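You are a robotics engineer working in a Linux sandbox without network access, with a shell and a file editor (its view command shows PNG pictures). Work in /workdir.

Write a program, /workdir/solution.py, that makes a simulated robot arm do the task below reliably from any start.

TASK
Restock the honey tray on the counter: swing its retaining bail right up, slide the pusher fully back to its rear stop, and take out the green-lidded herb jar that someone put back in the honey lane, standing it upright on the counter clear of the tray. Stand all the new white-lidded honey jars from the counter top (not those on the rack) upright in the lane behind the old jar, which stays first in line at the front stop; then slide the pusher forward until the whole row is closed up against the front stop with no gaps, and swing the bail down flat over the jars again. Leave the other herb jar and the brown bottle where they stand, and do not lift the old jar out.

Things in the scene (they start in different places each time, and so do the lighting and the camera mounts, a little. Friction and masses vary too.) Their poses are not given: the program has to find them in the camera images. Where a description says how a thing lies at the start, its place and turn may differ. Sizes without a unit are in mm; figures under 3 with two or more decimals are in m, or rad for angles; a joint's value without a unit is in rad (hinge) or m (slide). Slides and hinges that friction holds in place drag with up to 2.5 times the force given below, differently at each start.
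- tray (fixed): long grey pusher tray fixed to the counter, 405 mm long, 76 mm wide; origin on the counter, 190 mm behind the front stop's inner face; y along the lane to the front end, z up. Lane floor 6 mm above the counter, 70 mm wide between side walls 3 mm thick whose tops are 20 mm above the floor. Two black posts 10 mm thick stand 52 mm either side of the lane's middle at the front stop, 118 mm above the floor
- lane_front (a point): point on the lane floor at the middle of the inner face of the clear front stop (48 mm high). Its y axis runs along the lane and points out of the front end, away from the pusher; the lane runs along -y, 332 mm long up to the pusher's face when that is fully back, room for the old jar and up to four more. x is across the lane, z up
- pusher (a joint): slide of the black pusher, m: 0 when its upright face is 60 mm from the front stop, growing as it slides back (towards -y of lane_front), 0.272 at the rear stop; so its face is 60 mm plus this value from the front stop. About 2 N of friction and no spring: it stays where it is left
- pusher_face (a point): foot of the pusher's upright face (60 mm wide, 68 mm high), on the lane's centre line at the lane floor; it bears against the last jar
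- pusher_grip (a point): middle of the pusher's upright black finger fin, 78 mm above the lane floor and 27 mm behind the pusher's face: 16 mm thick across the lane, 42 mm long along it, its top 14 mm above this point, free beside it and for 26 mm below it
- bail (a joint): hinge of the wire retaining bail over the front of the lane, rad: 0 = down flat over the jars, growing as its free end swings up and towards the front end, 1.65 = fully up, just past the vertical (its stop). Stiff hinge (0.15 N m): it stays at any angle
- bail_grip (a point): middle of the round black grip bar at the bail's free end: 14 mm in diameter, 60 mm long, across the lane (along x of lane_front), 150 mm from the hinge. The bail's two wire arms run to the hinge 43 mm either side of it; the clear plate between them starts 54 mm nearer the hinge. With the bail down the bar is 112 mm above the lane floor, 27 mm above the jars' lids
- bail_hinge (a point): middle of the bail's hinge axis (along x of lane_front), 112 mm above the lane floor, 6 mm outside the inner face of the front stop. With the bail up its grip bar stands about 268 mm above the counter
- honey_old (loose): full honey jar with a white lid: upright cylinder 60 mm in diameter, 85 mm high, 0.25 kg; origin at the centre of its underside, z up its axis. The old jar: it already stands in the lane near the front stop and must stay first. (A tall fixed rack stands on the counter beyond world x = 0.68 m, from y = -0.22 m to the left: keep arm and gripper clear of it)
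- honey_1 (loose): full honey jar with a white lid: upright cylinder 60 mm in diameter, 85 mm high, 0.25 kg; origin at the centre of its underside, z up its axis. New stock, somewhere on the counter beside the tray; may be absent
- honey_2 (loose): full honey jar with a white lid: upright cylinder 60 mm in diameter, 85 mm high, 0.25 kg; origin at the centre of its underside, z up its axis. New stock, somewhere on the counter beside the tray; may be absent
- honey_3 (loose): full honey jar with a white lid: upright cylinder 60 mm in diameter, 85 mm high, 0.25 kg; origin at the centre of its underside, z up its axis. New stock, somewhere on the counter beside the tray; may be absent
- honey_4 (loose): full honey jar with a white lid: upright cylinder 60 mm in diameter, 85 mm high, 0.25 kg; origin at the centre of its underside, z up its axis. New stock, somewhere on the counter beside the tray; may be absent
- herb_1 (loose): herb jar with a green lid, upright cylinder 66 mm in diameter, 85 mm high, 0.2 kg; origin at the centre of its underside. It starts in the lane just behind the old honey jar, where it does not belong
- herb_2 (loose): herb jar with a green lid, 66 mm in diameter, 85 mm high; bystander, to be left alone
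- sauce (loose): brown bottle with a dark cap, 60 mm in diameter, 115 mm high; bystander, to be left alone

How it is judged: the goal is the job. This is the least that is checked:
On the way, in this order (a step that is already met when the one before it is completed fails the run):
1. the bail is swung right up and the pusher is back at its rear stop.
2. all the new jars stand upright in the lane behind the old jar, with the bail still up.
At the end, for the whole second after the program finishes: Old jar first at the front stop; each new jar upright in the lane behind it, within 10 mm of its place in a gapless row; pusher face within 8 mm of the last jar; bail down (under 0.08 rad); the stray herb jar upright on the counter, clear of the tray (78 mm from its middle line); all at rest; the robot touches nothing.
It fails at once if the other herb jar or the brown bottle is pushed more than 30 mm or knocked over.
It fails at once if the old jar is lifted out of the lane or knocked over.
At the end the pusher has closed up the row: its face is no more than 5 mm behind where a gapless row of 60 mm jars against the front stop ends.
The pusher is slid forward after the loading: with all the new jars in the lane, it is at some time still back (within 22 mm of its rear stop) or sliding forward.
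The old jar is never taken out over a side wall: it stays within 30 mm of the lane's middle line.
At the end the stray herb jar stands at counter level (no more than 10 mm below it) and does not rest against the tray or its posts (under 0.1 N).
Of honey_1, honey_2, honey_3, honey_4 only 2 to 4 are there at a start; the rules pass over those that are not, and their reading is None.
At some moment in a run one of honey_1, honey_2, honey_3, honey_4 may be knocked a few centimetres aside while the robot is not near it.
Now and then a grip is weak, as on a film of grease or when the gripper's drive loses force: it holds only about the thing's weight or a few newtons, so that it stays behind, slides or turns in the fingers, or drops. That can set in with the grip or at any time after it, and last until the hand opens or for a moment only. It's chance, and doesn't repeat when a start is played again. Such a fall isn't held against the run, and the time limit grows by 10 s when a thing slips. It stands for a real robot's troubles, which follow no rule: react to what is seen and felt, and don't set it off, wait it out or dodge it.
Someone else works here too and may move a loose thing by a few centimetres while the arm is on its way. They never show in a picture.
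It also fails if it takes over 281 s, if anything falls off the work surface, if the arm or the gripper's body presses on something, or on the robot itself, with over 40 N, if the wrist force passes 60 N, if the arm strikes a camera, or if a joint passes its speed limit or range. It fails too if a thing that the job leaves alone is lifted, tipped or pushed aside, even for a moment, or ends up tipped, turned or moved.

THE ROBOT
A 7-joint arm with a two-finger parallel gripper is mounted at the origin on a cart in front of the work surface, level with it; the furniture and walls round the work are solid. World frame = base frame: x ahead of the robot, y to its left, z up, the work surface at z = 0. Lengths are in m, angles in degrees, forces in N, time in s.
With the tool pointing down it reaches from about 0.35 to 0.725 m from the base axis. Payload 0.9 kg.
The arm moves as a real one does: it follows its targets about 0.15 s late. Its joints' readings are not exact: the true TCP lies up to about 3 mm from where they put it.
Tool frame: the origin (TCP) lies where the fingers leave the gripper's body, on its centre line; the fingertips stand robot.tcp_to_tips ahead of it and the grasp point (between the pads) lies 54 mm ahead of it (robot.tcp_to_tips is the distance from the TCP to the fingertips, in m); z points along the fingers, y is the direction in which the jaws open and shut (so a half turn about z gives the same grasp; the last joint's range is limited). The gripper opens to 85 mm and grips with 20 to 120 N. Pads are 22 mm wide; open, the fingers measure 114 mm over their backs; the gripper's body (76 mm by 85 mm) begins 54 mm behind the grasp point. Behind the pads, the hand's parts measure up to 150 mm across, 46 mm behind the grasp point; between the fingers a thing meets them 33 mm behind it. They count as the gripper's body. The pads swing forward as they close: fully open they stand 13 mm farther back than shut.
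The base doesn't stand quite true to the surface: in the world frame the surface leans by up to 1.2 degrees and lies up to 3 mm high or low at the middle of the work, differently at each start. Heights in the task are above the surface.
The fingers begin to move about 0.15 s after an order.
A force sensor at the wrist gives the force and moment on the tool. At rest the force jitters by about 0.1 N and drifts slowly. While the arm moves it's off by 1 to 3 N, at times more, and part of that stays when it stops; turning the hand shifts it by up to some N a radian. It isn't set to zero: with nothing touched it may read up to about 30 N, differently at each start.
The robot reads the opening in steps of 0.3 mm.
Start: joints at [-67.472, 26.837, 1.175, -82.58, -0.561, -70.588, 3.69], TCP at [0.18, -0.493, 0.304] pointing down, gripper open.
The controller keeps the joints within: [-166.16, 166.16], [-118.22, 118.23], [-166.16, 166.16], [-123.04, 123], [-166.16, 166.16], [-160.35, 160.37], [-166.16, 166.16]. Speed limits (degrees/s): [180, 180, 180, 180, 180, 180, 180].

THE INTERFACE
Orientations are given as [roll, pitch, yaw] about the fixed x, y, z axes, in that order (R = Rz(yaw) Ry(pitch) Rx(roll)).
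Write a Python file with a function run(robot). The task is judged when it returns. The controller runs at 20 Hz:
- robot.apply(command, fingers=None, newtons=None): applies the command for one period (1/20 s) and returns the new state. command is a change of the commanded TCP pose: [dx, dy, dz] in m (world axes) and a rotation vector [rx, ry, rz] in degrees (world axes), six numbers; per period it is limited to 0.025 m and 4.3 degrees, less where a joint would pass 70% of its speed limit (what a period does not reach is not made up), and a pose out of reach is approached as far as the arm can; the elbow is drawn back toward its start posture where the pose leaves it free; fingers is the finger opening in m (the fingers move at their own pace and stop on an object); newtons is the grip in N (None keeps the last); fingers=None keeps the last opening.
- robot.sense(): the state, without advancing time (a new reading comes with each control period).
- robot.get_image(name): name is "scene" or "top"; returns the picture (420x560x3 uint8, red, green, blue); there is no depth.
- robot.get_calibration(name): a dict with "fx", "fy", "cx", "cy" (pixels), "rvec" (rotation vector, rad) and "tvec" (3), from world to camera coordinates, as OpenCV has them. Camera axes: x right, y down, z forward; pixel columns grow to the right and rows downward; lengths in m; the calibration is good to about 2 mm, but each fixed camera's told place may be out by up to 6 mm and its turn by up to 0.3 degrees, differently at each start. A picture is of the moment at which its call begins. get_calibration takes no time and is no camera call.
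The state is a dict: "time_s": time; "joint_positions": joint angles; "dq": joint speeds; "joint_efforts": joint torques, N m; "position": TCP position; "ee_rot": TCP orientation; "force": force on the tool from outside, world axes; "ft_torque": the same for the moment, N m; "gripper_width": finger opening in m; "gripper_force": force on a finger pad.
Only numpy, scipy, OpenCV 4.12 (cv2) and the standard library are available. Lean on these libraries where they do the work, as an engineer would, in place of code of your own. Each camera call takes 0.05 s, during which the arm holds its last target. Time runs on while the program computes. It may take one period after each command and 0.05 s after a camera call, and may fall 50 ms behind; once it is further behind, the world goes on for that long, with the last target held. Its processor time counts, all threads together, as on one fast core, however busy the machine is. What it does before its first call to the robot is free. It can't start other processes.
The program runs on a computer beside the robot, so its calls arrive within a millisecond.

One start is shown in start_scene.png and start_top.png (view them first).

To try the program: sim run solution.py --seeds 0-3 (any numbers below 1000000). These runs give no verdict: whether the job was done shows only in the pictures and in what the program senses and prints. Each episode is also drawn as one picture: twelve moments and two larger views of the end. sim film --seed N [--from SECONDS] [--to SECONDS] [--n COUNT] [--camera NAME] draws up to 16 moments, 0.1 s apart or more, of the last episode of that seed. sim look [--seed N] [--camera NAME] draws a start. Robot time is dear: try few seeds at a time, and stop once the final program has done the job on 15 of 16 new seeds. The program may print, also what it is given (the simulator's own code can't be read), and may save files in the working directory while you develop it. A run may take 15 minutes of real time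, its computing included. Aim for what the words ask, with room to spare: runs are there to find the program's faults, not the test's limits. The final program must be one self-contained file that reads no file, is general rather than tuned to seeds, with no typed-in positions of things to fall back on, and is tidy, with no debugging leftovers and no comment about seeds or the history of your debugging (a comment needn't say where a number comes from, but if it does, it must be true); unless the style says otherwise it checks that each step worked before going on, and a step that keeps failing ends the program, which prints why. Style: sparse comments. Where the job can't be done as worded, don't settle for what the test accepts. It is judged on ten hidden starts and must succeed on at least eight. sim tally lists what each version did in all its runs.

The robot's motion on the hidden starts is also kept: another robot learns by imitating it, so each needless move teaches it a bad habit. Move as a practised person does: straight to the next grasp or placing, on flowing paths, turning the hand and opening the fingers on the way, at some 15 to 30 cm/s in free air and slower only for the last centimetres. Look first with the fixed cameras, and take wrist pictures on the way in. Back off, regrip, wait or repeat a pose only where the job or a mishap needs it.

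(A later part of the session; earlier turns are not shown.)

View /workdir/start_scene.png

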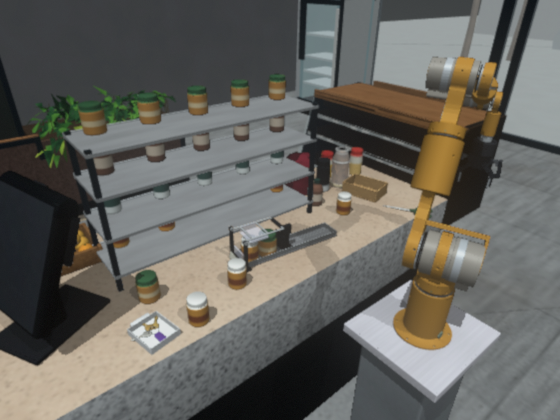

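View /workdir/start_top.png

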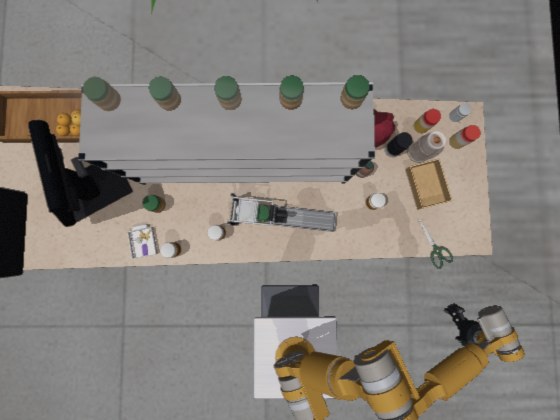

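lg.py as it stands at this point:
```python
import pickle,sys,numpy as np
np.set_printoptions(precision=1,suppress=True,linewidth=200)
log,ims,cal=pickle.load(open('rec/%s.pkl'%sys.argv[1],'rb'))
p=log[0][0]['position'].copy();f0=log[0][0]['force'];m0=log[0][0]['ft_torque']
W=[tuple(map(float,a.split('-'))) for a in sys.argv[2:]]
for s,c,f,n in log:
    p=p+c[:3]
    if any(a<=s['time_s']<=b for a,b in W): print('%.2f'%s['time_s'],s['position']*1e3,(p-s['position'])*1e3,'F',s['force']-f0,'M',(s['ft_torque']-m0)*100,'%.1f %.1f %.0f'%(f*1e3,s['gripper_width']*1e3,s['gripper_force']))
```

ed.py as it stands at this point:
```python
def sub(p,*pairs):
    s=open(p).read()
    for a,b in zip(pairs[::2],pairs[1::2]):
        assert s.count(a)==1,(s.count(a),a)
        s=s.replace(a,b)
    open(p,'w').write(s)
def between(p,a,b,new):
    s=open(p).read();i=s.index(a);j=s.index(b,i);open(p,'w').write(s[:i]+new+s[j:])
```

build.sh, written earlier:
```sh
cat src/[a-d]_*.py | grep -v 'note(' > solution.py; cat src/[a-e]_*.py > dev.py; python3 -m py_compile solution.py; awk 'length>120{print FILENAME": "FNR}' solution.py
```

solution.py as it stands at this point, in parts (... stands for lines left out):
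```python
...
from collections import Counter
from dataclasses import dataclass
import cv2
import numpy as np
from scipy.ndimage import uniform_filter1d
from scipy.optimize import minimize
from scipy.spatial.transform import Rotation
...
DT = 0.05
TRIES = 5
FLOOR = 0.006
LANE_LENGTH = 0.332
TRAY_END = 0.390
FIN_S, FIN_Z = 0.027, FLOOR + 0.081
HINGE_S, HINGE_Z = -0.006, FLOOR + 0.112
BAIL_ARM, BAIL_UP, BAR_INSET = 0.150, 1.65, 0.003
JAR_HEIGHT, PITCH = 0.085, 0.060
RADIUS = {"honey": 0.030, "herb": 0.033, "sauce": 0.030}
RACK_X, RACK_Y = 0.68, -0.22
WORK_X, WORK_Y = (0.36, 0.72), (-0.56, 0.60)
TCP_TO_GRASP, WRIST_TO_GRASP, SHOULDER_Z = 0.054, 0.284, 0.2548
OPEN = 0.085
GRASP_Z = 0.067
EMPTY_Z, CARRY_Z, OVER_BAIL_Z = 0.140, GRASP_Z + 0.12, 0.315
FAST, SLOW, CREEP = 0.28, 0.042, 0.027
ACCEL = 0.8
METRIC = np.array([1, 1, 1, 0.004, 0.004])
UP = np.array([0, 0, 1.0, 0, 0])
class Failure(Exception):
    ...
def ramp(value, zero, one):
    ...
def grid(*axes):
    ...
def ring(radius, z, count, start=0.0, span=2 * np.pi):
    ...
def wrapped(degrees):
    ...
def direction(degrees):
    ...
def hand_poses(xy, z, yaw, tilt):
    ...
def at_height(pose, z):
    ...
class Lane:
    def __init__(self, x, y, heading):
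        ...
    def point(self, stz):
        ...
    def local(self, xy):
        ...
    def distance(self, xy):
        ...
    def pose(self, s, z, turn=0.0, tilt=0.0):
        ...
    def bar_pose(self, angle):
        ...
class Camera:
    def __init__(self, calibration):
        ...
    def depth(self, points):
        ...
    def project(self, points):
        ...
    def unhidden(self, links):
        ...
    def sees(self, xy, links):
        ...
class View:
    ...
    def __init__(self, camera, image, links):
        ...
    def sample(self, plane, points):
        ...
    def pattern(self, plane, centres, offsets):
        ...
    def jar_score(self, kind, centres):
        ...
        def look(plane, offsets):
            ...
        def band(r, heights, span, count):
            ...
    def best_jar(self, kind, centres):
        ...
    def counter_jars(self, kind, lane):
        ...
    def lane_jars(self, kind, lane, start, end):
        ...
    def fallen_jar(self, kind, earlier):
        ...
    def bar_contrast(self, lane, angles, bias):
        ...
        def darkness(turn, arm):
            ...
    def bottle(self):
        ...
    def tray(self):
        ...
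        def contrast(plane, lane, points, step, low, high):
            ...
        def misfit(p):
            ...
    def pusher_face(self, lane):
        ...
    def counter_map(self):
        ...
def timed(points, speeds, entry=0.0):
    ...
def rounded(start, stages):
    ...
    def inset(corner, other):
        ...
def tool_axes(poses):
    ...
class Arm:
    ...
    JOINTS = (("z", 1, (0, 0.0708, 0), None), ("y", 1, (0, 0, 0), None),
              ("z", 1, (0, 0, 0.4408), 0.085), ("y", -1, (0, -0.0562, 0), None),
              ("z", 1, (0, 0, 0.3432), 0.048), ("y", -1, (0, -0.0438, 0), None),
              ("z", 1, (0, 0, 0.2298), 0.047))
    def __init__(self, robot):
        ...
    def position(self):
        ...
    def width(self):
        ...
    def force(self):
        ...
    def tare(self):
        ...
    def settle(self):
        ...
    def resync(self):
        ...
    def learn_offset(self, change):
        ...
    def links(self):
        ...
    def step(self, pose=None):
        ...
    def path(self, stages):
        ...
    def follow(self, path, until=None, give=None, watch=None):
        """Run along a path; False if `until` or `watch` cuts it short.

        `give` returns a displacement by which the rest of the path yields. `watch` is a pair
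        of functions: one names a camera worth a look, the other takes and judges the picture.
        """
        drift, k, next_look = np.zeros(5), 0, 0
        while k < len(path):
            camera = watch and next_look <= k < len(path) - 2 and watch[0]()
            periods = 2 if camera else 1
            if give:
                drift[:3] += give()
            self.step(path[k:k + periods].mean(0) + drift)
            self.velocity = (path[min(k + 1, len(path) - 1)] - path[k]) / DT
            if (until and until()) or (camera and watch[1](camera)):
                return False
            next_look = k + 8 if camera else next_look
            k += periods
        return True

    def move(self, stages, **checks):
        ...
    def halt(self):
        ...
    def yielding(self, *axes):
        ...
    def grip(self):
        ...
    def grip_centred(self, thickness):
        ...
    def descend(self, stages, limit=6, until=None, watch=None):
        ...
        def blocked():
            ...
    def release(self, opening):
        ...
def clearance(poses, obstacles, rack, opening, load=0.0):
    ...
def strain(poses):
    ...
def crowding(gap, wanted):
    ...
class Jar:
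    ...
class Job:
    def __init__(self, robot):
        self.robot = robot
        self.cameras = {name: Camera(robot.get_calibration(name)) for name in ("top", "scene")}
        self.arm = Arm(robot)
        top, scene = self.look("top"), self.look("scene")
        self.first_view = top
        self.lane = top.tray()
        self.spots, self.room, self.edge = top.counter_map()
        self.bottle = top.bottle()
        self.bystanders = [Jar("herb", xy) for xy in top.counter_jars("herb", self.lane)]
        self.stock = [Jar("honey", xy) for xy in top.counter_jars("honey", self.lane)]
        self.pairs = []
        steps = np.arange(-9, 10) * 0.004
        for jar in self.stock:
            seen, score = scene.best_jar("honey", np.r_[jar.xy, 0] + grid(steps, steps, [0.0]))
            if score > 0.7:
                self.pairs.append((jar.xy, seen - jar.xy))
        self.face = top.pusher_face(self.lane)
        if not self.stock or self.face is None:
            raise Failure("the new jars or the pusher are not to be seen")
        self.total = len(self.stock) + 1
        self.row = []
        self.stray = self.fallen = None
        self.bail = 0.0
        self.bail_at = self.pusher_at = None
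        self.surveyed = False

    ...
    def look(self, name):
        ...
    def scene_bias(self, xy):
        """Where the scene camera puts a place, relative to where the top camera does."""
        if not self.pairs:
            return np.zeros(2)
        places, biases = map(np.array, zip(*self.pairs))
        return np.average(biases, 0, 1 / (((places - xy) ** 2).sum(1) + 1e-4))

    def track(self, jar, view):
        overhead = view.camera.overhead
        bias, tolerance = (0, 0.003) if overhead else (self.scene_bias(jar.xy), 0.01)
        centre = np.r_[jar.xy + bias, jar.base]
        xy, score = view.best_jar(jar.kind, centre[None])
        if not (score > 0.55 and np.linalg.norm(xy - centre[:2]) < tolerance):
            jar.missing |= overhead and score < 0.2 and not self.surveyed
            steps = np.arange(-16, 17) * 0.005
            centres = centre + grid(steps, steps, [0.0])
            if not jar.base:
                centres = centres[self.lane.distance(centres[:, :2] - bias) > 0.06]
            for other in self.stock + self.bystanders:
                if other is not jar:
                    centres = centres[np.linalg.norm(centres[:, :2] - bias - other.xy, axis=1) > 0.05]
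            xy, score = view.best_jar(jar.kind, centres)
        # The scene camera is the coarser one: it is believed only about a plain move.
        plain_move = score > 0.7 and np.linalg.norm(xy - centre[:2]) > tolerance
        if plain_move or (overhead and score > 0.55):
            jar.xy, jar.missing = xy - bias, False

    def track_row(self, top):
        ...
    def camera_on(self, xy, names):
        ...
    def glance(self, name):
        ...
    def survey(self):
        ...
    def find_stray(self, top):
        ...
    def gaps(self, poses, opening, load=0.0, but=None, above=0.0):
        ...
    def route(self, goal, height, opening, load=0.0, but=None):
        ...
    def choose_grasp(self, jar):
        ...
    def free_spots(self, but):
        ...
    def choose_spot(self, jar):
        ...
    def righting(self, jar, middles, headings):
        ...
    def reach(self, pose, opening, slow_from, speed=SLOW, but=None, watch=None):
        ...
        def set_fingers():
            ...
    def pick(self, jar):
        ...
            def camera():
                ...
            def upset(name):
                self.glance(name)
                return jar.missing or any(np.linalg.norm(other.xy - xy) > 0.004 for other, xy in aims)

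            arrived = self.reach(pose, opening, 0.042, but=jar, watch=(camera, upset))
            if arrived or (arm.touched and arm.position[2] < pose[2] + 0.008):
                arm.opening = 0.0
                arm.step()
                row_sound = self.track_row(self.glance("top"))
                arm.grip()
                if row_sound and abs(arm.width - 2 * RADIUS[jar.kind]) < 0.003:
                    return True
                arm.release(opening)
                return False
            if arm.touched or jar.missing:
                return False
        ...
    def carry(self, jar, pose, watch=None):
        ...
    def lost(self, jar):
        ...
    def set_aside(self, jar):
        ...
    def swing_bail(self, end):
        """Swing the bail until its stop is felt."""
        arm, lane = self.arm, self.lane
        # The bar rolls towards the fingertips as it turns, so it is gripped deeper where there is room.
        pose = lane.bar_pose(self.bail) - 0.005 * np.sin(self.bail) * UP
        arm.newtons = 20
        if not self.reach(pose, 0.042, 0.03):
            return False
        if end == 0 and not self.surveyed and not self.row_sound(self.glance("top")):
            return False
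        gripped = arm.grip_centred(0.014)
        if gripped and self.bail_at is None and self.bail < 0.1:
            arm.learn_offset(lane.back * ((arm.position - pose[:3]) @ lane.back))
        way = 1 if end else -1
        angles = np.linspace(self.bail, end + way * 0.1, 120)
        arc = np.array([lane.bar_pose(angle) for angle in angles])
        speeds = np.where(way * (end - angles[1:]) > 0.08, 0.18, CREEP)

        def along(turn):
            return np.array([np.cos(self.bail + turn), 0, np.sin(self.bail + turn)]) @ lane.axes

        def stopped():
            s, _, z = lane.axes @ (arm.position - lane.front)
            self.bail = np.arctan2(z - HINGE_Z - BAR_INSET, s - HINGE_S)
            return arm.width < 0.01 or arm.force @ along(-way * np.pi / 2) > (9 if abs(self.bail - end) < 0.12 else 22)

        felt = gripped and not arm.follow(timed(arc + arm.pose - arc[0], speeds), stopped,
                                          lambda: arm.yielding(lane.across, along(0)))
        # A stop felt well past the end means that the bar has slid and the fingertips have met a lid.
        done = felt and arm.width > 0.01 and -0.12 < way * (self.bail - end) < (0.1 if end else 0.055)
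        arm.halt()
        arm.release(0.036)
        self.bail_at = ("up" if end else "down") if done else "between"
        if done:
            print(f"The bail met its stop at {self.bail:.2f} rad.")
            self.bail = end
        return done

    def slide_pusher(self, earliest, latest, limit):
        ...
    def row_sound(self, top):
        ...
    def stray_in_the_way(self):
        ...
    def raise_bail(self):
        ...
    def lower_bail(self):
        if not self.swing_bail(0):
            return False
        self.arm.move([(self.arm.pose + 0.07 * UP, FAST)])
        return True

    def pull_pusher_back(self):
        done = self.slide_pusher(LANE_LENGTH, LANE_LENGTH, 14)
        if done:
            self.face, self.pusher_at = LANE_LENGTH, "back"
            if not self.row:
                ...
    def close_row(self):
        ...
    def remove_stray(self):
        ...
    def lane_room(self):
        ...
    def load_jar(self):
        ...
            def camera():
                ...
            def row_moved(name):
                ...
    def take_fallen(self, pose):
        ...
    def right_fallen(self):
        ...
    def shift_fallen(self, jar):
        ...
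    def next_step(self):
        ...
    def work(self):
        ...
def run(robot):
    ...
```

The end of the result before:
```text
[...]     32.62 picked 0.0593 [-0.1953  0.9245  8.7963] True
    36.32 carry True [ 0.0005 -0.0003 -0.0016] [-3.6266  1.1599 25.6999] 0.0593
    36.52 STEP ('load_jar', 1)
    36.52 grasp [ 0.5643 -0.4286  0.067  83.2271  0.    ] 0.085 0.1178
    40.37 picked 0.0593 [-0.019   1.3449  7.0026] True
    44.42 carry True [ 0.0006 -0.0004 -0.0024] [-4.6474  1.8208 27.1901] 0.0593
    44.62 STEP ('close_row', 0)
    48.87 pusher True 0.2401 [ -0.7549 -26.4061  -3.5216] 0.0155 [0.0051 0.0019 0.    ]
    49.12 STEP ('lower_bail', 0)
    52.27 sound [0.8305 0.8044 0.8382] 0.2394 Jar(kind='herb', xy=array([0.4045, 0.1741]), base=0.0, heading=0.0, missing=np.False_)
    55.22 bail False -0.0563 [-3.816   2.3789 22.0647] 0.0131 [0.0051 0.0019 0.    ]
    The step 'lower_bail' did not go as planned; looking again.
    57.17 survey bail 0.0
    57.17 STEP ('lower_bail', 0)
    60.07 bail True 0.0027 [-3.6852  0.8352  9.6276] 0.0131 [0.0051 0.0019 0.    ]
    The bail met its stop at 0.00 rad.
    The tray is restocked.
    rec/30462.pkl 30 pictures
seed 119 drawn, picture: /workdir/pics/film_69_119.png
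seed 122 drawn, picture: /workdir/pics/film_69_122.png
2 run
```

```bash
cd /workdir; python3 lg.py 30462 22.3-23.1 | cut -c1-150; echo; python3 lg.py 30462 52.3-55.5 | cut -c1-150; echo;  python3 lg.py 30462 59.3-60.3 | cut -c1-150; echo; python3 lg.py 15877 53.6-54.9 | cut -c1-150
```

```bash
cd /workdir; sim tally | tail -30 | cut -c1-400
```

```text
22.32 [522.3 400.6 122. ] [ 0.2  0.1 -1. ] F [-0.6  0.4  0.1] M [-2.6 -0.3  3.7] 0.0 84.9 0
22.37 [522.4 400.6 121.7] [ 0.2  0.1 -0.7] F [-0.6  0.2  0.2] M [-2.9 -0.6  5.4] 0.0 79.3 0
22.42 [522.4 400.7 121.7] [ 0.1  0.1 -0.7] F [-0.2  0.3  0.4] M [-2.4  0.7  3.5] 0.0 72.8 0
22.47 [522.5 400.7 121.7] [ 0.1  0.  -0.7] F [-0.4  0.2  0.3] M [-3.6  0.1  3.2] 0.0 65.9 0
22.52 [522.7 400.7 121.9] [-0.2  0.  -0.9] F [-4.2 -1.4 10.5] M [-33.5  63.    3.9] 0.0 59.3 19
22.57 [522.8 400.8 121.9] [-0.3 -0.  -0.9] F [-0.7  1.3  9.7] M [15.8  6.   5.4] 0.0 59.3 24
22.62 [522.8 400.8 121.9] [-0.3 -0.   0.3] F [-0.7  1.3  9.1] M [13.1  6.4  4.2] 0.0 59.3 24
22.67 [522.8 400.8 121.9] [-0.3 -0.   3.1] F [-0.4  1.4  8.9] M [11.8  5.4  3.7] 0.0 59.3 24
22.72 [522.8 400.7 121.7] [-0.2  0.1  8.2] F [-0.   0.9  1.9] M [  1.2 -16.7   4.1] 0.0 59.3 23
22.77 [522.5 400.2 121.8] [ 0.   0.5 15.1] F [ 0.9  1.1 -1.5] M [  4.6 -15.8   4. ] 0.0 59.3 23
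22.82 [521.4 399.  123.2] [ 1.1  1.7 22.6] F [ 0.4 -0.2 -1.7] M [-3.5 -9.   4.8] 0.0 59.7 9
22.87 [520.8 398.5 127.7] [ 1.7  2.3 29.1] F [ 0.8  0.6 -2.1] M [-6.  -6.5  3. ] 0.0 59.7 7
22.92 [520.9 398.7 135.3] [ 1.6  2.1 34.3] F [-0.1  0.6 -1.6] M [-0.8  4.8  3.4] 0.0 59.7 5
22.97 [521.3 399.1 145.3] [ 1.3  1.6 38.2] F [-0.1  0.9 -0.5] M [-1.2  4.6  2.5] 0.0 59.7 2
23.02 [521.7 399.4 156.9] [ 0.9  1.3 39.3] F [0.3 0.2 0.2] M [-2.7 -1.6  4. ] 0.0 55.5 0
23.07 [521.9 399.6 169.4] [ 0.6  1.1 37.4] F [ 0.6  0.8 -1.1] M [-2.7 -0.9  3.4] 0.0 48.0 0

52.37 [539.9 254.1 321.6] [ 0.1  0.1 -2. ] F [ 0.1  0.4 -0.2] M [0.4 0.  5. ] 38.0 42.1 0
52.42 [539.9 254.1 320.7] [ 0.1  0.2 -1.2] F [0.2 0.5 0.3] M [-0.2 -0.5  5.2] 34.0 42.1 0
52.47 [540.  254.  320.3] [ 0.   0.2 -0.7] F [0.2 0.4 0.3] M [-1.   0.7  5. ] 30.0 42.1 0
52.52 [540.1 254.  319.9] [-0.1  0.2 -0.3] F [-0.   0.3  0.6] M [0.4 0.2 4.2] 26.0 38.3 0
52.57 [540.2 254.1 319.5] [-0.2  0.2  0.1] F [0.1 0.6 0.6] M [-1.3  1.1  4.6] 22.0 34.2 0
52.62 [540.2 254.1 319.1] [-0.2  0.1  0.4] F [0.1 0.7 0.5] M [-0.2  0.2  4.6] 18.0 30.4 0
52.67 [540.2 254.1 318.7] [-0.2  0.1  0.8] F [0.2 0.5 0.4] M [-0.4 -0.6  4.9] 14.0 26.2 0
52.72 [540.3 254.2 318.4] [-0.2  0.1  1.2] F [0.1 0.5 0.1] M [-0.5  0.1  5.4] 10.0 22.4 0
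52.77 [540.3 254.2 318. ] [-0.3  0.1  1.5] F [-0.1  0.7  0.1] M [-0.4  0.2  5.3] 6.0 18.3 0
52.82 [540.3 254.6 318.1] [-0.3 -0.3  1.4] F [0.7 2.4 0.1] M [30.4 -6.4  4.5] 2.0 14.1 1
52.87 [540.3 254.6 318.2] [-0.2 -0.3  1.3] F [ 1.6  2.2 -3.2] M [ 25.4 -25.4   1.6] 0.0 13.1 24
52.92 [540.2 254.6 318.2] [-0.2 -0.3  1.3] F [ 1.9  1.9 -4.2] M [ 26.5 -34.4   1.4] 0.0 13.1 24
52.97 [540.2 254.5 318.3] [-0.3 -1.1  1.4] F [ 2.7  2.  -5.6] M [ 26.7 -43.2   3.3] 0.0 13.1 24
53.02 [540.2 254.3 318.3] [-0.6 -3.6  1.5] F [ 3.1  2.2 -6.4] M [ 27.  -52.3   2.2] 0.0 13.1 24
53.07 [540.1 253.6 318.3] [-1.  -7.8  1.6] F [ 3.5  2.3 -7.2] M [ 35.6 -58.9   2.9] 0.0 13.1 24
53.12 [539.9 252.1 318.5] [ -1.6 -13.    1.3] F [ 3.9  3.4 -8.9] M [ 52.6 -70.5   4.9] 0.0 13.1 24
53.17 [539.5 249.2 318.6] [ -2.2 -18.6   0.5] F [ 3.9  4.5 -8. ] M [ 84.6 -71.6   1.6] 0.0 13.1 24
53.22 [538.9 244.5 318.9] [ -2.6 -22.7  -0.9] F [ 3.3  4.8 -6.7] M [ 92.5 -57.6  -1.2] 0.0 13.1 24
53.27 [538.2 238.5 319.1] [ -2.8 -25.4  -2.7] F [ 2.9  5.1 -3.9] M [ 97.7 -48.2  -3. ] 0.0 13.1 24
53.32 [537.3 231.5 319. ] [ -3.  -27.   -4.6] F [ 1.9  4.3 -1.4] M [101.2 -37.8  -4.4] 0.0 13.1 24
53.37 [536.4 223.9 318.6] [ -3.1 -27.9  -6.7] F [0.8 5.  0.7] M [104.1 -12.7  -5.1] 0.0 13.1 24
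53.42 [535.4 215.5 317.6] [ -3.  -27.8  -8.8] F [0.4 4.  3.3] M [101.7   4.5  -2.7] 0.0 13.1 24
53.47 [534.3 206.9 316.1] [ -3.  -27.3 -10.7] F [-0.5  4.   6.1] M [96.5 25.8 -2. ] 0.0 13.1 24
53.52 [533.3 198.4 313.9] [ -2.9 -26.8 -12.2] F [-0.2  4.1  2.8] M [99.8 19.7 -2.5] 0.0 13.1 24
53.57 [532.4 190.2 310.7] [ -2.8 -26.2 -13.4] F [-0.9  4.1  2.5] M [101.8  12.5  -3.6] 0.0 13.1 24
53.62 [531.4 182.2 307.1] [ -2.8 -25.6 -14.6] F [-1.4  4.7  2.4] M [96.5 13.9 -3.3] 0.0 13.1 24
53.67 [530.5 174.3 303.1] [ -2.7 -24.7 -16. ] F [-0.6  4.3  2.4] M [98.2 15.9 -2.2] 0.0 13.1 24
53.72 [529.6 166.6 298.7] [ -2.6 -23.8 -17.3] F [-0.9  4.5  2.7] M [98.7 17.5 -3.3] 0.0 13.1 25
53.77 [528.7 159.4 293.7] [ -2.5 -22.9 -18.5] F [-0.2  4.4  2.5] M [102.7  15.5  -4.1] 0.0 13.1 25
53.82 [527.9 152.4 288.3] [ -2.4 -22.  -19.7] F [-1.1  4.5  2.2] M [104.5  16.3  -4.3] 0.0 13.1 25
53.87 [527.1 145.8 282.6] [ -2.3 -20.9 -20.8] F [-1.6  4.7  1.7] M [102.2  18.3  -3.9] 0.0 13.1 25
53.92 [526.4 139.4 276.7] [ -2.1 -19.7 -22.1] F [-1.8  3.2  2.9] M [88.5 25.5 -2.3] 0.0 13.1 25
53.97 [525.6 133.3 270.9] [ -1.9 -18.4 -23.8] F [-1.6  4.3  1.1] M [103.2  25.2  -1.6] 0.0 13.1 25
54.02 [524.9 127.9 265.1] [ -1.7 -17.3 -25.7] F [-1.7  4.1  3.6] M [98.5 32.8 -1.6] 0.0 13.1 25
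54.07 [524.2 122.6 258.7] [ -1.5 -15.8 -27.3] F [-2.5  3.7  4.2] M [86.  44.4 -1.1] 0.0 13.1 25
54.12 [523.7 117.5 251.5] [ -1.4 -14.1 -28.4] F [-2.8  3.   4.1] M [91.  44.7 -2. ] 0.0 13.1 24
54.17 [523.2 113.  243.8] [ -1.2 -12.6 -29. ] F [-2.6  2.5  4.9] M [68.5 47.3 -3. ] 0.0 13.1 25
54.22 [522.7 109.  235.8] [ -1.1 -10.9 -29.6] F [-3.   2.5  4.3] M [61.8 48.6 -3.7] 0.0 13.1 25
54.27 [522.3 105.4 227.6] [ -0.9  -9.2 -29.8] F [-3.7  2.   3.9] M [53.1 51.2 -3.3] 0.0 13.1 25
54.32 [522.  102.3 219.2] [ -0.8  -7.2 -28.3] F [-4.2  1.   3.9] M [50.3 51.6 -2.3] 0.0 13.1 25
54.37 [521.7  99.8 210.9] [ -0.7  -5.2 -25. ] F [-3.8  1.3  4.5] M [54.9 48.2 -1.4] 0.0 13.1 26
54.42 [521.5  97.8 203.4] [ -0.6  -3.5 -20.3] F [-3.5  2.9  3.2] M [70.1 39.  -0.6] 0.0 13.1 26
54.47 [521.4  96.4 197.1] [ -0.5  -2.3 -15.6] F [-2.4  4.   2.9] M [89.7 35.4  1.7] 0.0 13.1 26
54.52 [521.3  95.5 192.1] [ -0.4  -1.5 -12. ] F [-2.1  4.4  3.1] M [101.2  33.    1.2] 0.0 13.1 26
54.57 [521.3  95.  188.4] [-0.4 -1.  -9.6] F [-2.3  5.4  3.2] M [116.5  33.    2.5] 0.0 13.1 26
54.62 [521.2  94.6 185.6] [-0.4 -0.6 -8.1] F [-2.4  4.   4.3] M [98.4 30.5  2.8] 0.0 13.1 26
54.67 [521.2  94.4 183.3] [-0.4 -0.4 -7.2] F [-1.8  3.9  3.8] M [92.7 28.7  2.2] 0.0 13.1 26
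54.72 [521.2  94.2 181.4] [-0.4 -0.2 -6.6] F [-1.8  3.8  4.2] M [83.7 26.9  2.9] 0.0 13.1 26
54.77 [521.2  94.  179.6] [-0.4 -0.  -6.1] F [-1.5  2.4  4.5] M [74.4 22.2  4.8] 0.0 13.1 26
54.82 [521.2  93.9 177.9] [-0.4  0.1 -5.8] F [-0.9  2.3  4.3] M [65.3 17.   4.1] 0.0 13.1 26
54.87 [521.2  93.8 176.3] [-0.4  0.2 -5.5] F [-1.6  2.5  3.8] M [70.9 16.3  3.8] 0.0 13.1 27
54.92 [521.2  93.7 174.7] [-0.4  0.2 -5.3] F [-1.1  2.6  4.1] M [67.3 13.2  2.2] 0.0 13.1 27
54.97 [521.2  93.6 173.2] [-0.4  0.3 -5.1] F [-0.4  2.7  4.1] M [65.8 10.5  3.4] 0.0 13.1 27
55.02 [521.2  93.6 171.7] [-0.4  0.4 -5. ] F [-0.6  2.5  3.7] M [63.4  9.   3.2] 0.0 13.1 27
55.07 [521.2  93.6 170.3] [-0.4  0.4 -4.9] F [-0.4  2.3  4.4] M [61.7  5.5  3.2] 0.0 13.1 27
55.12 [521.2  93.5 168.9] [-0.4  0.5 -4.8] F [-0.6  1.7  3.7] M [59.6  1.8  2.5] 0.0 13.1 27
55.17 [521.2  93.5 167.5] [-0.4  0.6 -4.7] F [0.2 2.  4. ] M [57.3 -1.3  2.8] 0.0 13.1 27
55.22 [521.3  93.5 166.6] [-0.4  0.7 -5.1] F [-4.   2.6 19.5] M [63.  63.7  3. ] 0.0 13.1 28
55.27 [521.4  93.5 166.4] [ 0.1 -0.   0.1] F [-6.7  2.  23.5] M [ 52.5 109.8   3.6] 0.0 13.1 29
55.32 [521.4  93.5 166.4] [ 0.  -0.   0.1] F [-8.1  2.8 24.5] M [ 61.1 133.3   4.3] 36.0 13.1 29
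55.37 [521.4  93.5 166.4] [ 0.  -0.   0.2] F [-8.   3.2 25.9] M [ 70.9 133.7   3.9] 36.0 13.1 29
55.42 [521.4  93.5 166.4] [ 0.  -0.   0.2] F [-6.4  3.9 26.6] M [ 81.4 108.6   3.1] 36.0 13.1 29
55.47 [521.3  93.  165.9] [0.2 0.5 0.7] F [0.9 1.3 1.2] M [ 3.  -6.7  4.8] 36.0 19.3 0

59.32 [521.   93.2 178.4] [-0.   0.3 -3.4] F [-0.1  0.5  0. ] M [1.4 0.3 3.9] 38.0 42.1 0
59.37 [520.9  93.2 177. ] [ 0.   0.3 -2. ] F [-0.4  0.4  0.2] M [0.5 0.7 4.8] 34.0 42.1 0
59.42 [520.8  93.2 176.1] [ 0.1  0.3 -1.1] F [-0.5  0.8  0.5] M [-0.7  1.3  3.9] 30.0 42.1 0
59.47 [520.9  93.2 175.8] [ 0.   0.3 -0.8] F [-0.1  0.4  0.2] M [0.3 0.6 4.6] 26.0 38.3 0
59.52 [521.   93.3 175.7] [-0.   0.3 -0.7] F [-0.1  0.7  0.3] M [-0.5 -0.3  3.6] 22.0 34.2 0
59.57 [521.   93.3 175.7] [-0.1  0.3 -0.7] F [-0.2  0.7  0.6] M [0.9 0.8 5. ] 18.0 30.4 0
59.62 [521.   93.3 175.6] [-0.1  0.3 -0.6] F [-0.3  0.7  0.2] M [-0.3 -0.9  4.3] 14.0 26.2 0
59.67 [521.   93.3 175.6] [-0.1  0.2 -0.6] F [-0.1  0.6  0.2] M [-0.5  0.9  6.6] 10.0 22.4 0
59.72 [521.   93.3 175.5] [-0.1  0.2 -0.5] F [-0.2  0.7  0.4] M [-0.2  1.8  4.1] 6.0 18.3 0
59.77 [521.   93.3 175.5] [-0.1  0.2 -0.5] F [-0.4  2.3  0.7] M [34.6  0.   3.8] 2.0 14.1 1
59.82 [521.   93.5 175.5] [-0.1  0.  -0.5] F [-1.3  0.8  5.2] M [-4.1 18.8  4.2] 0.0 13.1 24
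59.87 [521.   93.5 175.5] [-0.1  0.  -0.5] F [-1.6  1.4  5.8] M [10.8 29.1  4.6] 0.0 13.1 24
59.92 [521.1  93.5 175.5] [-0.1  0.  -1.2] F [-2.   1.4  6. ] M [17.8 36.   5.3] 0.0 13.1 24
59.97 [521.1  93.5 175.5] [-0.2  0.  -1.8] F [-2.5  1.6  6.4] M [12.7 44.4  4.2] 0.0 13.1 24
60.02 [521.1  93.5 175.5] [-0.2  0.  -2.6] F [-1.9  1.5  7.7] M [16.6 36.5  4.5] 0.0 13.1 25
60.07 [521.1  93.5 175.4] [-0.2  0.1 -3.9] F [-3.1  1.3 10.1] M [15.2 57.2  4.6] 0.0 13.1 25
60.12 [521.1  93.5 175.3] [ 0.1 -0.   0.1] F [-4.3  1.5 14. ] M [16.8 80.8  4.5] 0.0 13.1 25
60.17 [521.1  93.5 175.3] [ 0.1 -0.   0.1] F [-4.8  1.3 14.9] M [18.8 89.6  5.6] 36.0 13.1 25
60.22 [521.1  93.5 175.3] [0.1 0.  0.1] F [-5.5  1.6 15.4] M [19.4 99.1  4.7] 36.0 13.1 25
60.27 [521.1  93.5 175.3] [ 0.1 -0.   0.1] F [-4.5  1.7 15.1] M [24.5 82.2  4. ] 36.0 13.1 25

53.63 [567.3 103.3 251.4] [ -1.7 -14.9 -28.4] F [-2.5  3.1  2.9] M [ 80.1  39.1 -13.1] 0.0 13.5 24
53.68 [566.7  98.7 243.9] [ -1.5 -13.2 -29.3] F [-2.7  1.5  3.8] M [ 67.4  49.2 -10.2] 0.0 13.5 24
53.73 [566.1  94.6 236. ] [ -1.2 -11.4 -29.9] F [-2.5  1.5  3.1] M [ 65.1  45.8 -11.6] 0.0 13.5 24
53.78 [565.6  91.1 227.7] [ -1.   -9.8 -30.1] F [-2.5  0.8  2.8] M [ 59.8  47.3 -13.8] 0.0 13.5 24
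53.83 [565.2  88.1 219.3] [ -0.8  -7.9 -28.6] F [-2.4  1.   3.3] M [ 52.5  49.2 -14.4] 0.0 13.5 24
53.88 [564.9  85.6 211. ] [ -0.5  -6.  -25.2] F [-2.   1.   3.3] M [ 50.9  45.8 -15.1] 0.0 13.5 25
53.93 [564.6  83.7 203.4] [ -0.3  -4.4 -20.6] F [-1.8  1.3  2.8] M [ 60.9  36.5 -11.6] 0.0 13.5 25
53.98 [564.5  82.4 197.1] [ -0.2  -3.2 -15.8] F [-2.9  2.4  2.3] M [ 74.7  37.  -11.8] 0.0 13.5 25
54.03 [564.4  81.5 192. ] [ -0.1  -2.4 -12.1] F [-2.6  3.5  1.9] M [ 87.   35.5 -11.1] 0.0 13.5 25
54.08 [564.3  81.  188.1] [-0.1 -1.9 -9.5] F [-2.4  4.5  2.6] M [104.8  36.8 -11.8] 0.0 13.5 25
54.13 [564.3  80.6 185.3] [-0.1 -1.6 -8. ] F [-3.   5.4  3.2] M [126.2  38.1  -9. ] 0.0 13.5 25
54.18 [564.3  80.4 183.2] [-0.2 -1.3 -7.2] F [-2.9  6.4  2.7] M [136.9  43.1  -7.1] 0.0 13.5 25
54.23 [564.3  80.2 181.5] [-0.2 -1.  -6.9] F [-2.8  4.9  3.2] M [118.3  38.   -5.9] 0.0 13.5 25
54.28 [564.3  80.1 180.2] [-0.2 -0.8 -6.9] F [-2.7  4.2  3.4] M [103.3  39.7  -5.3] 0.0 13.5 25
54.33 [564.3  80.  178.8] [-0.2 -0.7 -6.9] F [-2.5  3.5  3.6] M [91.3 38.4 -4.9] 0.0 13.5 25
54.38 [564.3  79.9 177.4] [-0.2 -0.5 -6.8] F [-2.9  3.2  3.3] M [99.4 39.7 -3.2] 0.0 13.5 25
54.43 [564.2  79.8 175.8] [-0.2 -0.4 -6.5] F [-2.7  3.2  3.2] M [95.3 40.  -3.8] 0.0 13.5 25
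54.48 [564.3  79.8 174.1] [-0.2 -0.3 -6.1] F [-2.3  3.7  3.5] M [96.3 34.7 -4.4] 0.0 13.5 25
54.53 [564.3  79.7 172.3] [-0.2 -0.2 -5.7] F [-2.5  3.6  3.9] M [104.   32.2  -4.9] 0.0 13.5 25
54.58 [564.3  79.7 170.7] [-0.2 -0.1 -5.4] F [-2.4  4.   3.2] M [102.9  28.9  -4. ] 0.0 13.5 25
54.63 [564.3  79.7 169.1] [-0.2  0.  -5.2] F [-2.1  4.2  3.5] M [106.2  29.3  -4.2] 0.0 13.5 25
54.68 [564.3  79.7 167.7] [-0.2  0.2 -5.1] F [-2.9  4.2  9.8] M [102.1  43.6  -5.1] 0.0 13.5 25
54.73 [564.4  79.7 167.4] [0.1 0.  0.3] F [-6.8  4.9 20.6] M [109.7 108.8  -5.4] 0.0 13.5 26
54.78 [564.4  79.7 167.4] [0.  0.  0.3] F [-7.9  5.  21.6] M [107.6 125.7  -4.5] 36.0 13.5 27
54.83 [564.5  79.7 167.3] [0.  0.  0.3] F [-8.4  5.  22.2] M [108.4 136.6  -5.6] 36.0 13.5 27
54.88 [564.4  79.7 167.3] [0.  0.  0.3] F [-6.9  5.  22.7] M [111.8 108.1  -6.7] 36.0 13.5 27
```

```text
versions 1-6: 25 runs
version 7, dev.py: 4 runs, on seeds 5,7-8,13; peak wrist force 38 N, highest fall 1 mm, largest shift of a thing to be left alone 0 mm
version 8, drop.py: 4 runs, on seeds 20-23; peak wrist force 67 N, highest fall 566 mm, largest shift of a thing to be left alone 0 mm
version 9, drop.py: 3 runs, on seeds 24-26; peak wrist force 38 N, highest fall 79 mm, largest shift of a thing to be left alone 0 mm
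version 10, dev.py: 3 runs, on seeds 30-32; peak wrist force 35 N, highest fall 0 mm, largest shift of a thing to be left alone 0 mm
version 11, drop.py: 1 runs, on seeds 22; peak wrist force 62 N, highest fall 79 mm, largest shift of a thing to be left alone 0 mm
version 12, solution.py: 4 runs, on seeds 100-103; peak wrist force 39 N, highest fall 1 mm, largest shift of a thing to be left alone 0 mm
version 13, drop.py: 1 runs, on seeds 100; peak wrist force 39 N, highest fall 1 mm, largest shift of a thing to be left alone 0 mm
version 14, solution.py: 4 runs, on seeds 100,104-106; peak wrist force 40 N, highest fall 1 mm, largest shift of a thing to be left alone 0 mm
version 15, solution.py: 8 runs, on seeds 110-117; peak wrist force 34 N, highest fall 1 mm, largest shift of a thing to be left alone 0 mm
version 16, dev.py: 1 runs, on seeds 112; peak wrist force 29 N, highest fall 0 mm, largest shift of a thing to be left alone 0 mm
version 17, dev.py: 3 runs, on seeds 112,119,122; peak wrist force 33 N, highest fall 0 mm, largest shift of a thing to be left alone 0 mm
version 18, solution.py as it stands: 8 runs, on seeds 118-125; peak wrist force 37 N, highest fall 1 mm, largest shift of a thing to be left alone 0 mm
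```

```bash
cd /workdir; grep -n "def bar_contrast" -A22 src/b_vision.py; cat > bt.py <<'E'
import pickle,glob,os,numpy as np
import solution as S
np.set_printoptions(precision=3,suppress=True,linewidth=220)
class R:
    def __init__(s,log,ims,cal): s.st=log[0][0];s.ims=ims;s.cal=cal
    def sense(s): return s.st
    def apply(s,*a,**k): return s.st
    def get_calibration(s,n): return s.cal[n]
    def get_image(s,n): return [im for m,_,im in s.ims if m==n][0]
for f in sorted(glob.glob('rec/*.pkl'),key=os.path.getmtime)[-26:]:
    try: log,ims,cal=pickle.load(open(f,'rb')); j=S.Job(R(log,ims,cal))
    except Exception as e: print(f,e); continue
    ang=np.linspace(-0.15,0.6,76); b=j.scene_bias(j.lane.front[:2])
    c0=j.look('scene').bar_contrast(j.lane,ang,b)
    n,st,im=ims[-1]; j.arm.state=st
    c1=S.View(j.cameras['scene'],im,j.arm.links()).bar_contrast(j.lane,ang,b)
    s=j.lane.axes@(j.arm.position-j.lane.front)
    print(f,'start %.2f (%.2f) end %.2f (%.2f)'%(ang[c0.argmax()],c0.max(),ang[c1.argmax()],c1.max()),s)
E
python3 bt.py
```

```text
165:    def bar_contrast(self, lane, angles, bias):
166-        """How much darker than its surroundings the bail's bar would be at each of the angles."""
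167-        def darkness(turn, arm):
168-            s, z = HINGE_S + arm * np.cos(angles + turn), HINGE_Z + arm * np.sin(angles + turn)
169-            points = lane.point(np.c_[s, 0 * s, z])[:, None] + np.linspace(-0.024, 0.024, 9)[:, None] * lane.across
170-            return -np.clip(self.sample(self.light, points + np.r_[bias, 0]), -2, -0.3).mean(1)
171-
172-        around = [darkness(turn, BAIL_ARM + out) for turn, out in ((-0.1, 0), (0.1, 0), (0, -0.015), (0, 0.015))]
173-        return darkness(0, BAIL_ARM) - np.mean(around, 0)
174-
175-    def bottle(self):
176-        """The brown bottle: a dark green cap on a brown shoulder."""
177-        centres = grid(np.arange(WORK_X[0], 0.78, 0.004), np.arange(*WORK_Y, 0.004), [0.0])
178-        cap = ring(0.006, 0.113, 6)
179-        centres = centres[self.sample(self.cool, centres + cap.mean(0)) > 0.12]
180-        if len(centres) == 0:
181-            return None
182-        cool = self.sample(self.cool, centres[:, None] + cap)
183-        brown = self.sample(self.cool, centres[:, None] + ring(0.022, 0.082, 16))
184-        scores = ramp(cool, 0.0, 0.45).mean(1) * ramp(brown, 0.05, -0.2).mean(1)
185-        return centres[scores.argmax(), :2] if scores.max() > 0.15 else None
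186-
187-    def tray(self):
rec/60734.pkl start -0.03 (1.31) end 0.18 (0.01) [-0.092 -0.063  0.128]
rec/40893.pkl start 0.01 (1.41) end 0.60 (0.00) [0.512 0.003 0.128]
rec/94678.pkl start 0.00 (0.99) end 0.00 (1.15) [ 0.149 -0.003  0.187]
rec/53908.pkl start -0.01 (1.49) end 0.00 (1.59) [ 0.143 -0.001  0.198]
rec/67982.pkl start 0.01 (1.53) end 0.01 (1.14) [0.149 0.001 0.186]
rec/81339.pkl start 0.00 (1.40) end 0.00 (1.55) [ 0.15  -0.005  0.189]
rec/23905.pkl start 0.01 (1.12) end 0.01 (1.25) [ 0.148 -0.002  0.186]
rec/36686.pkl pickle data was truncated
rec/28293.pkl start -0.01 (0.67) end 0.56 (0.15) [ 0.191 -0.152  0.29 ]
rec/64347.pkl start 0.03 (1.43) end 0.03 (1.60) [ 0.139 -0.     0.191]
rec/10309.pkl start 0.01 (0.71) end -0.09 (0.06) [ 0.276 -0.225  0.29 ]
rec/89903.pkl start -0.02 (1.36) end 0.10 (0.02) [ 0.153 -0.242  0.29 ]
rec/93169.pkl start -0.03 (0.88) end -0.01 (1.04) [0.141 0.002 0.181]
rec/48262.pkl start 0.00 (1.55) end 0.00 (1.66) [0.156 0.003 0.182]
rec/82598.pkl start -0.01 (1.06) end -0.01 (1.20) [ 0.147 -0.009  0.184]
rec/88817.pkl start 0.02 (1.65) end 0.02 (1.62) [ 0.158 -0.001  0.183]
rec/96363.pkl start 0.02 (1.46) end 0.02 (1.44) [0.143 0.003 0.184]
rec/35220.pkl start 0.01 (0.92) end 0.47 (0.58) [ 0.062 -0.259  0.291]
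rec/89950.pkl start 0.01 (1.28) end 0.01 (1.35) [ 0.152 -0.003  0.177]
rec/15877.pkl start 0.00 (1.35) end 0.00 (1.60) [ 0.154 -0.     0.173]
rec/30462.pkl start -0.01 (1.46) end -0.02 (1.57) [0.142 0.005 0.181]
```

```bash
cd /workdir; python3 - <<'E'
from ed import sub
p='src/d_job.py'
sub(p,"""        self.bail_at = self.pusher_at = None
""","""        self.flat_bail = self.seen_bail(scene)
        self.bail_at = self.pusher_at = None
""")
sub(p,"""    def track(self, jar, view):
""","""    def seen_bail(self, scene):
        \"\"\"The angle at which the scene camera sees a lowered bail; nan if its bar is not plain to see.\"\"\"
        angles = np.linspace(-0.1, 0.25, 36)
        contrast = scene.bar_contrast(self.lane, angles, self.scene_bias(self.lane.front[:2]))
        return angles[contrast.argmax()] if contrast.max() > 0.6 else np.nan

    def track(self, jar, view):
""")
sub(p,"""        # A stop felt well past the end means that the bar has slid and the fingertips have met a lid.
        done = felt and arm.width > 0.01 and -0.12 < way * (self.bail - end) < (0.1 if end else 0.055)
""","""        done = felt and arm.width > 0.01 and -0.12 < way * (self.bail - end) < 0.1
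""")
sub(p,"""            print(f"The bail met its stop at {self.bail:.2f} rad.")
            self.bail = end
""","""            print(f"The bail's stop was felt at {self.bail:.2f} rad.")
""")
sub(p,"""            return False
        self.face = self.look("top").pusher_face(self.lane) or self.face
""","""            return False
        self.bail = BAIL_UP
        self.face = self.look("top").pusher_face(self.lane) or self.face
""")
sub(p,"""        self.arm.move([(self.arm.pose + 0.07 * UP, FAST)])
        return True
""","""        self.arm.move([(self.arm.pose + 0.07 * UP, FAST)])
        # If the bar has slid in the pads, the stop that was felt may be the fingertips on a lid.
        rise = self.seen_bail(self.look("scene")) - self.flat_bail
        print(f"The bail is seen {rise:.2f} rad from flat.")
        down = self.bail > -0.055 if self.surveyed or np.isnan(rise) else rise < 0.045
        self.bail_at = "down" if down else "between"
        return down
""")
E
sh build.sh; python3 -m py_compile solution.py; sim run solution.py --seeds 126-133 2>&1 | cut -c1-260
```

```text
seed 126: ran (50.13 s, 0.33 s of it while the program computed)
  peaks (forces smoothed over 0.04 s; joint_speed as a share of its limit): {'wrist_N': 30.13, 'joint_speed': 0.38}; upsets: ['honey_1 was moved 18 mm at 21.9 s', 'honey_1 knocked at 23.8 s']
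  printed:
    The bail's stop was felt at 1.66 rad.
    The row closed up 179 mm behind the front stop.
    The bail's stop was felt at -0.04 rad.
    The bail is seen 0.00 rad from flat.
    The tray is restocked.
seed 127: ran (51.43 s, 0.23 s of it while the program computed)
  peaks (forces smoothed over 0.04 s; joint_speed as a share of its limit): {'wrist_N': 30.13, 'joint_speed': 0.39}; upsets: ['honey_2 knocked at 29.6 s']
  printed:
    The bail's stop was felt at 1.65 rad.
    The row closed up 179 mm behind the front stop.
    The bail's stop was felt at -0.04 rad.
    The bail is seen 0.00 rad from flat.
    The tray is restocked.
seed 128: ran (48.57 s, 0.47 s of it while the program computed)
  peaks (forces smoothed over 0.04 s; joint_speed as a share of its limit): {'wrist_N': 31.86, 'joint_speed': 0.39}
  printed:
    The bail's stop was felt at 1.64 rad.
    The row closed up 179 mm behind the front stop.
    The bail's stop was felt at 0.02 rad.
    The bail is seen 0.01 rad from flat.
    The tray is restocked.
seed 129: ran (65.67 s, 0.32 s of it while the program computed)
  peaks (forces smoothed over 0.04 s; joint_speed as a share of its limit): {'wrist_N': 29.03, 'joint_speed': 0.39}; upsets: ['honey_4 knocked at 59.0 s']
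  printed:
    The bail's stop was felt at 1.64 rad.
    The honey jar slipped out of the fingers.
    The row closed up 299 mm behind the front stop.
    The bail's stop was felt at -0.00 rad.
    The bail is seen 0.00 rad from flat.
    The tray is restocked.
seed 130: ran (62.36 s, 0.31 s of it while the program computed)
  peaks (forces smoothed over 0.04 s; joint_speed as a share of its limit): {'wrist_N': 28.84, 'joint_speed': 0.38}; upsets: ['honey_1 was moved 34 mm at 1.4 s', 'honey_1 knocked at 41.2 s']
  printed:
    The bail's stop was felt at 1.64 rad.
    The row closed up 298 mm behind the front stop.
    The bail's stop was felt at 0.02 rad.
    The bail is seen 0.00 rad from flat.
    The tray is restocked.
seed 131: ran (53.69 s, 0.44 s of it while the program computed)
  peaks (forces smoothed over 0.04 s; joint_speed as a share of its limit): {'wrist_N': 33.73, 'joint_speed': 0.41}
  printed:
    The bail's stop was felt at 1.65 rad.
    The row closed up 239 mm behind the front stop.
    The bail's stop was felt at 0.02 rad.
    The bail is seen 0.01 rad from flat.
    The tray is restocked.
seed 132: ran (49.32 s, 0.57 s of it while the program computed)
  peaks (forces smoothed over 0.04 s; joint_speed as a share of its limit): {'wrist_N': 34.02, 'joint_speed': 0.38}
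  printed:
    The bail's stop was felt at 1.65 rad.
    The row closed up 179 mm behind the front stop.
    The bail's stop was felt at 0.02 rad.
    The bail is seen 0.01 rad from flat.
    The tray is restocked.
seed 133: ran (58.4 s, 0.45 s of it while the program computed)
  peaks (forces smoothed over 0.04 s; joint_speed as a share of its limit): {'wrist_N': 31.82, 'joint_speed': 0.39}; upsets: ['honey_1 was moved 21 mm at 11.2 s']
  printed:
    The bail's stop was felt at 1.65 rad.
    The honey jar slipped out of the fingers.
    The row closed up 239 mm behind the front stop.
    The bail's stop was felt at 0.01 rad.
    The bail is seen 0.00 rad from flat.
    The tray is restocked.
seed 126 drawn, picture: /workdir/pics/film_77_126.png
seed 127 drawn, picture: /workdir/pics/film_77_127.png
seed 128 drawn, picture: /workdir/pics/film_77_128.png
seed 129 drawn, picture: /workdir/pics/film_77_129.png
seed 130 drawn, picture: /workdir/pics/film_77_130.png
seed 131 drawn, picture: /workdir/pics/film_77_131.png
seed 132 drawn, picture: /workdir/pics/film_77_132.png
seed 133 drawn, picture: /workdir/pics/film_77_133.png
8 run
```

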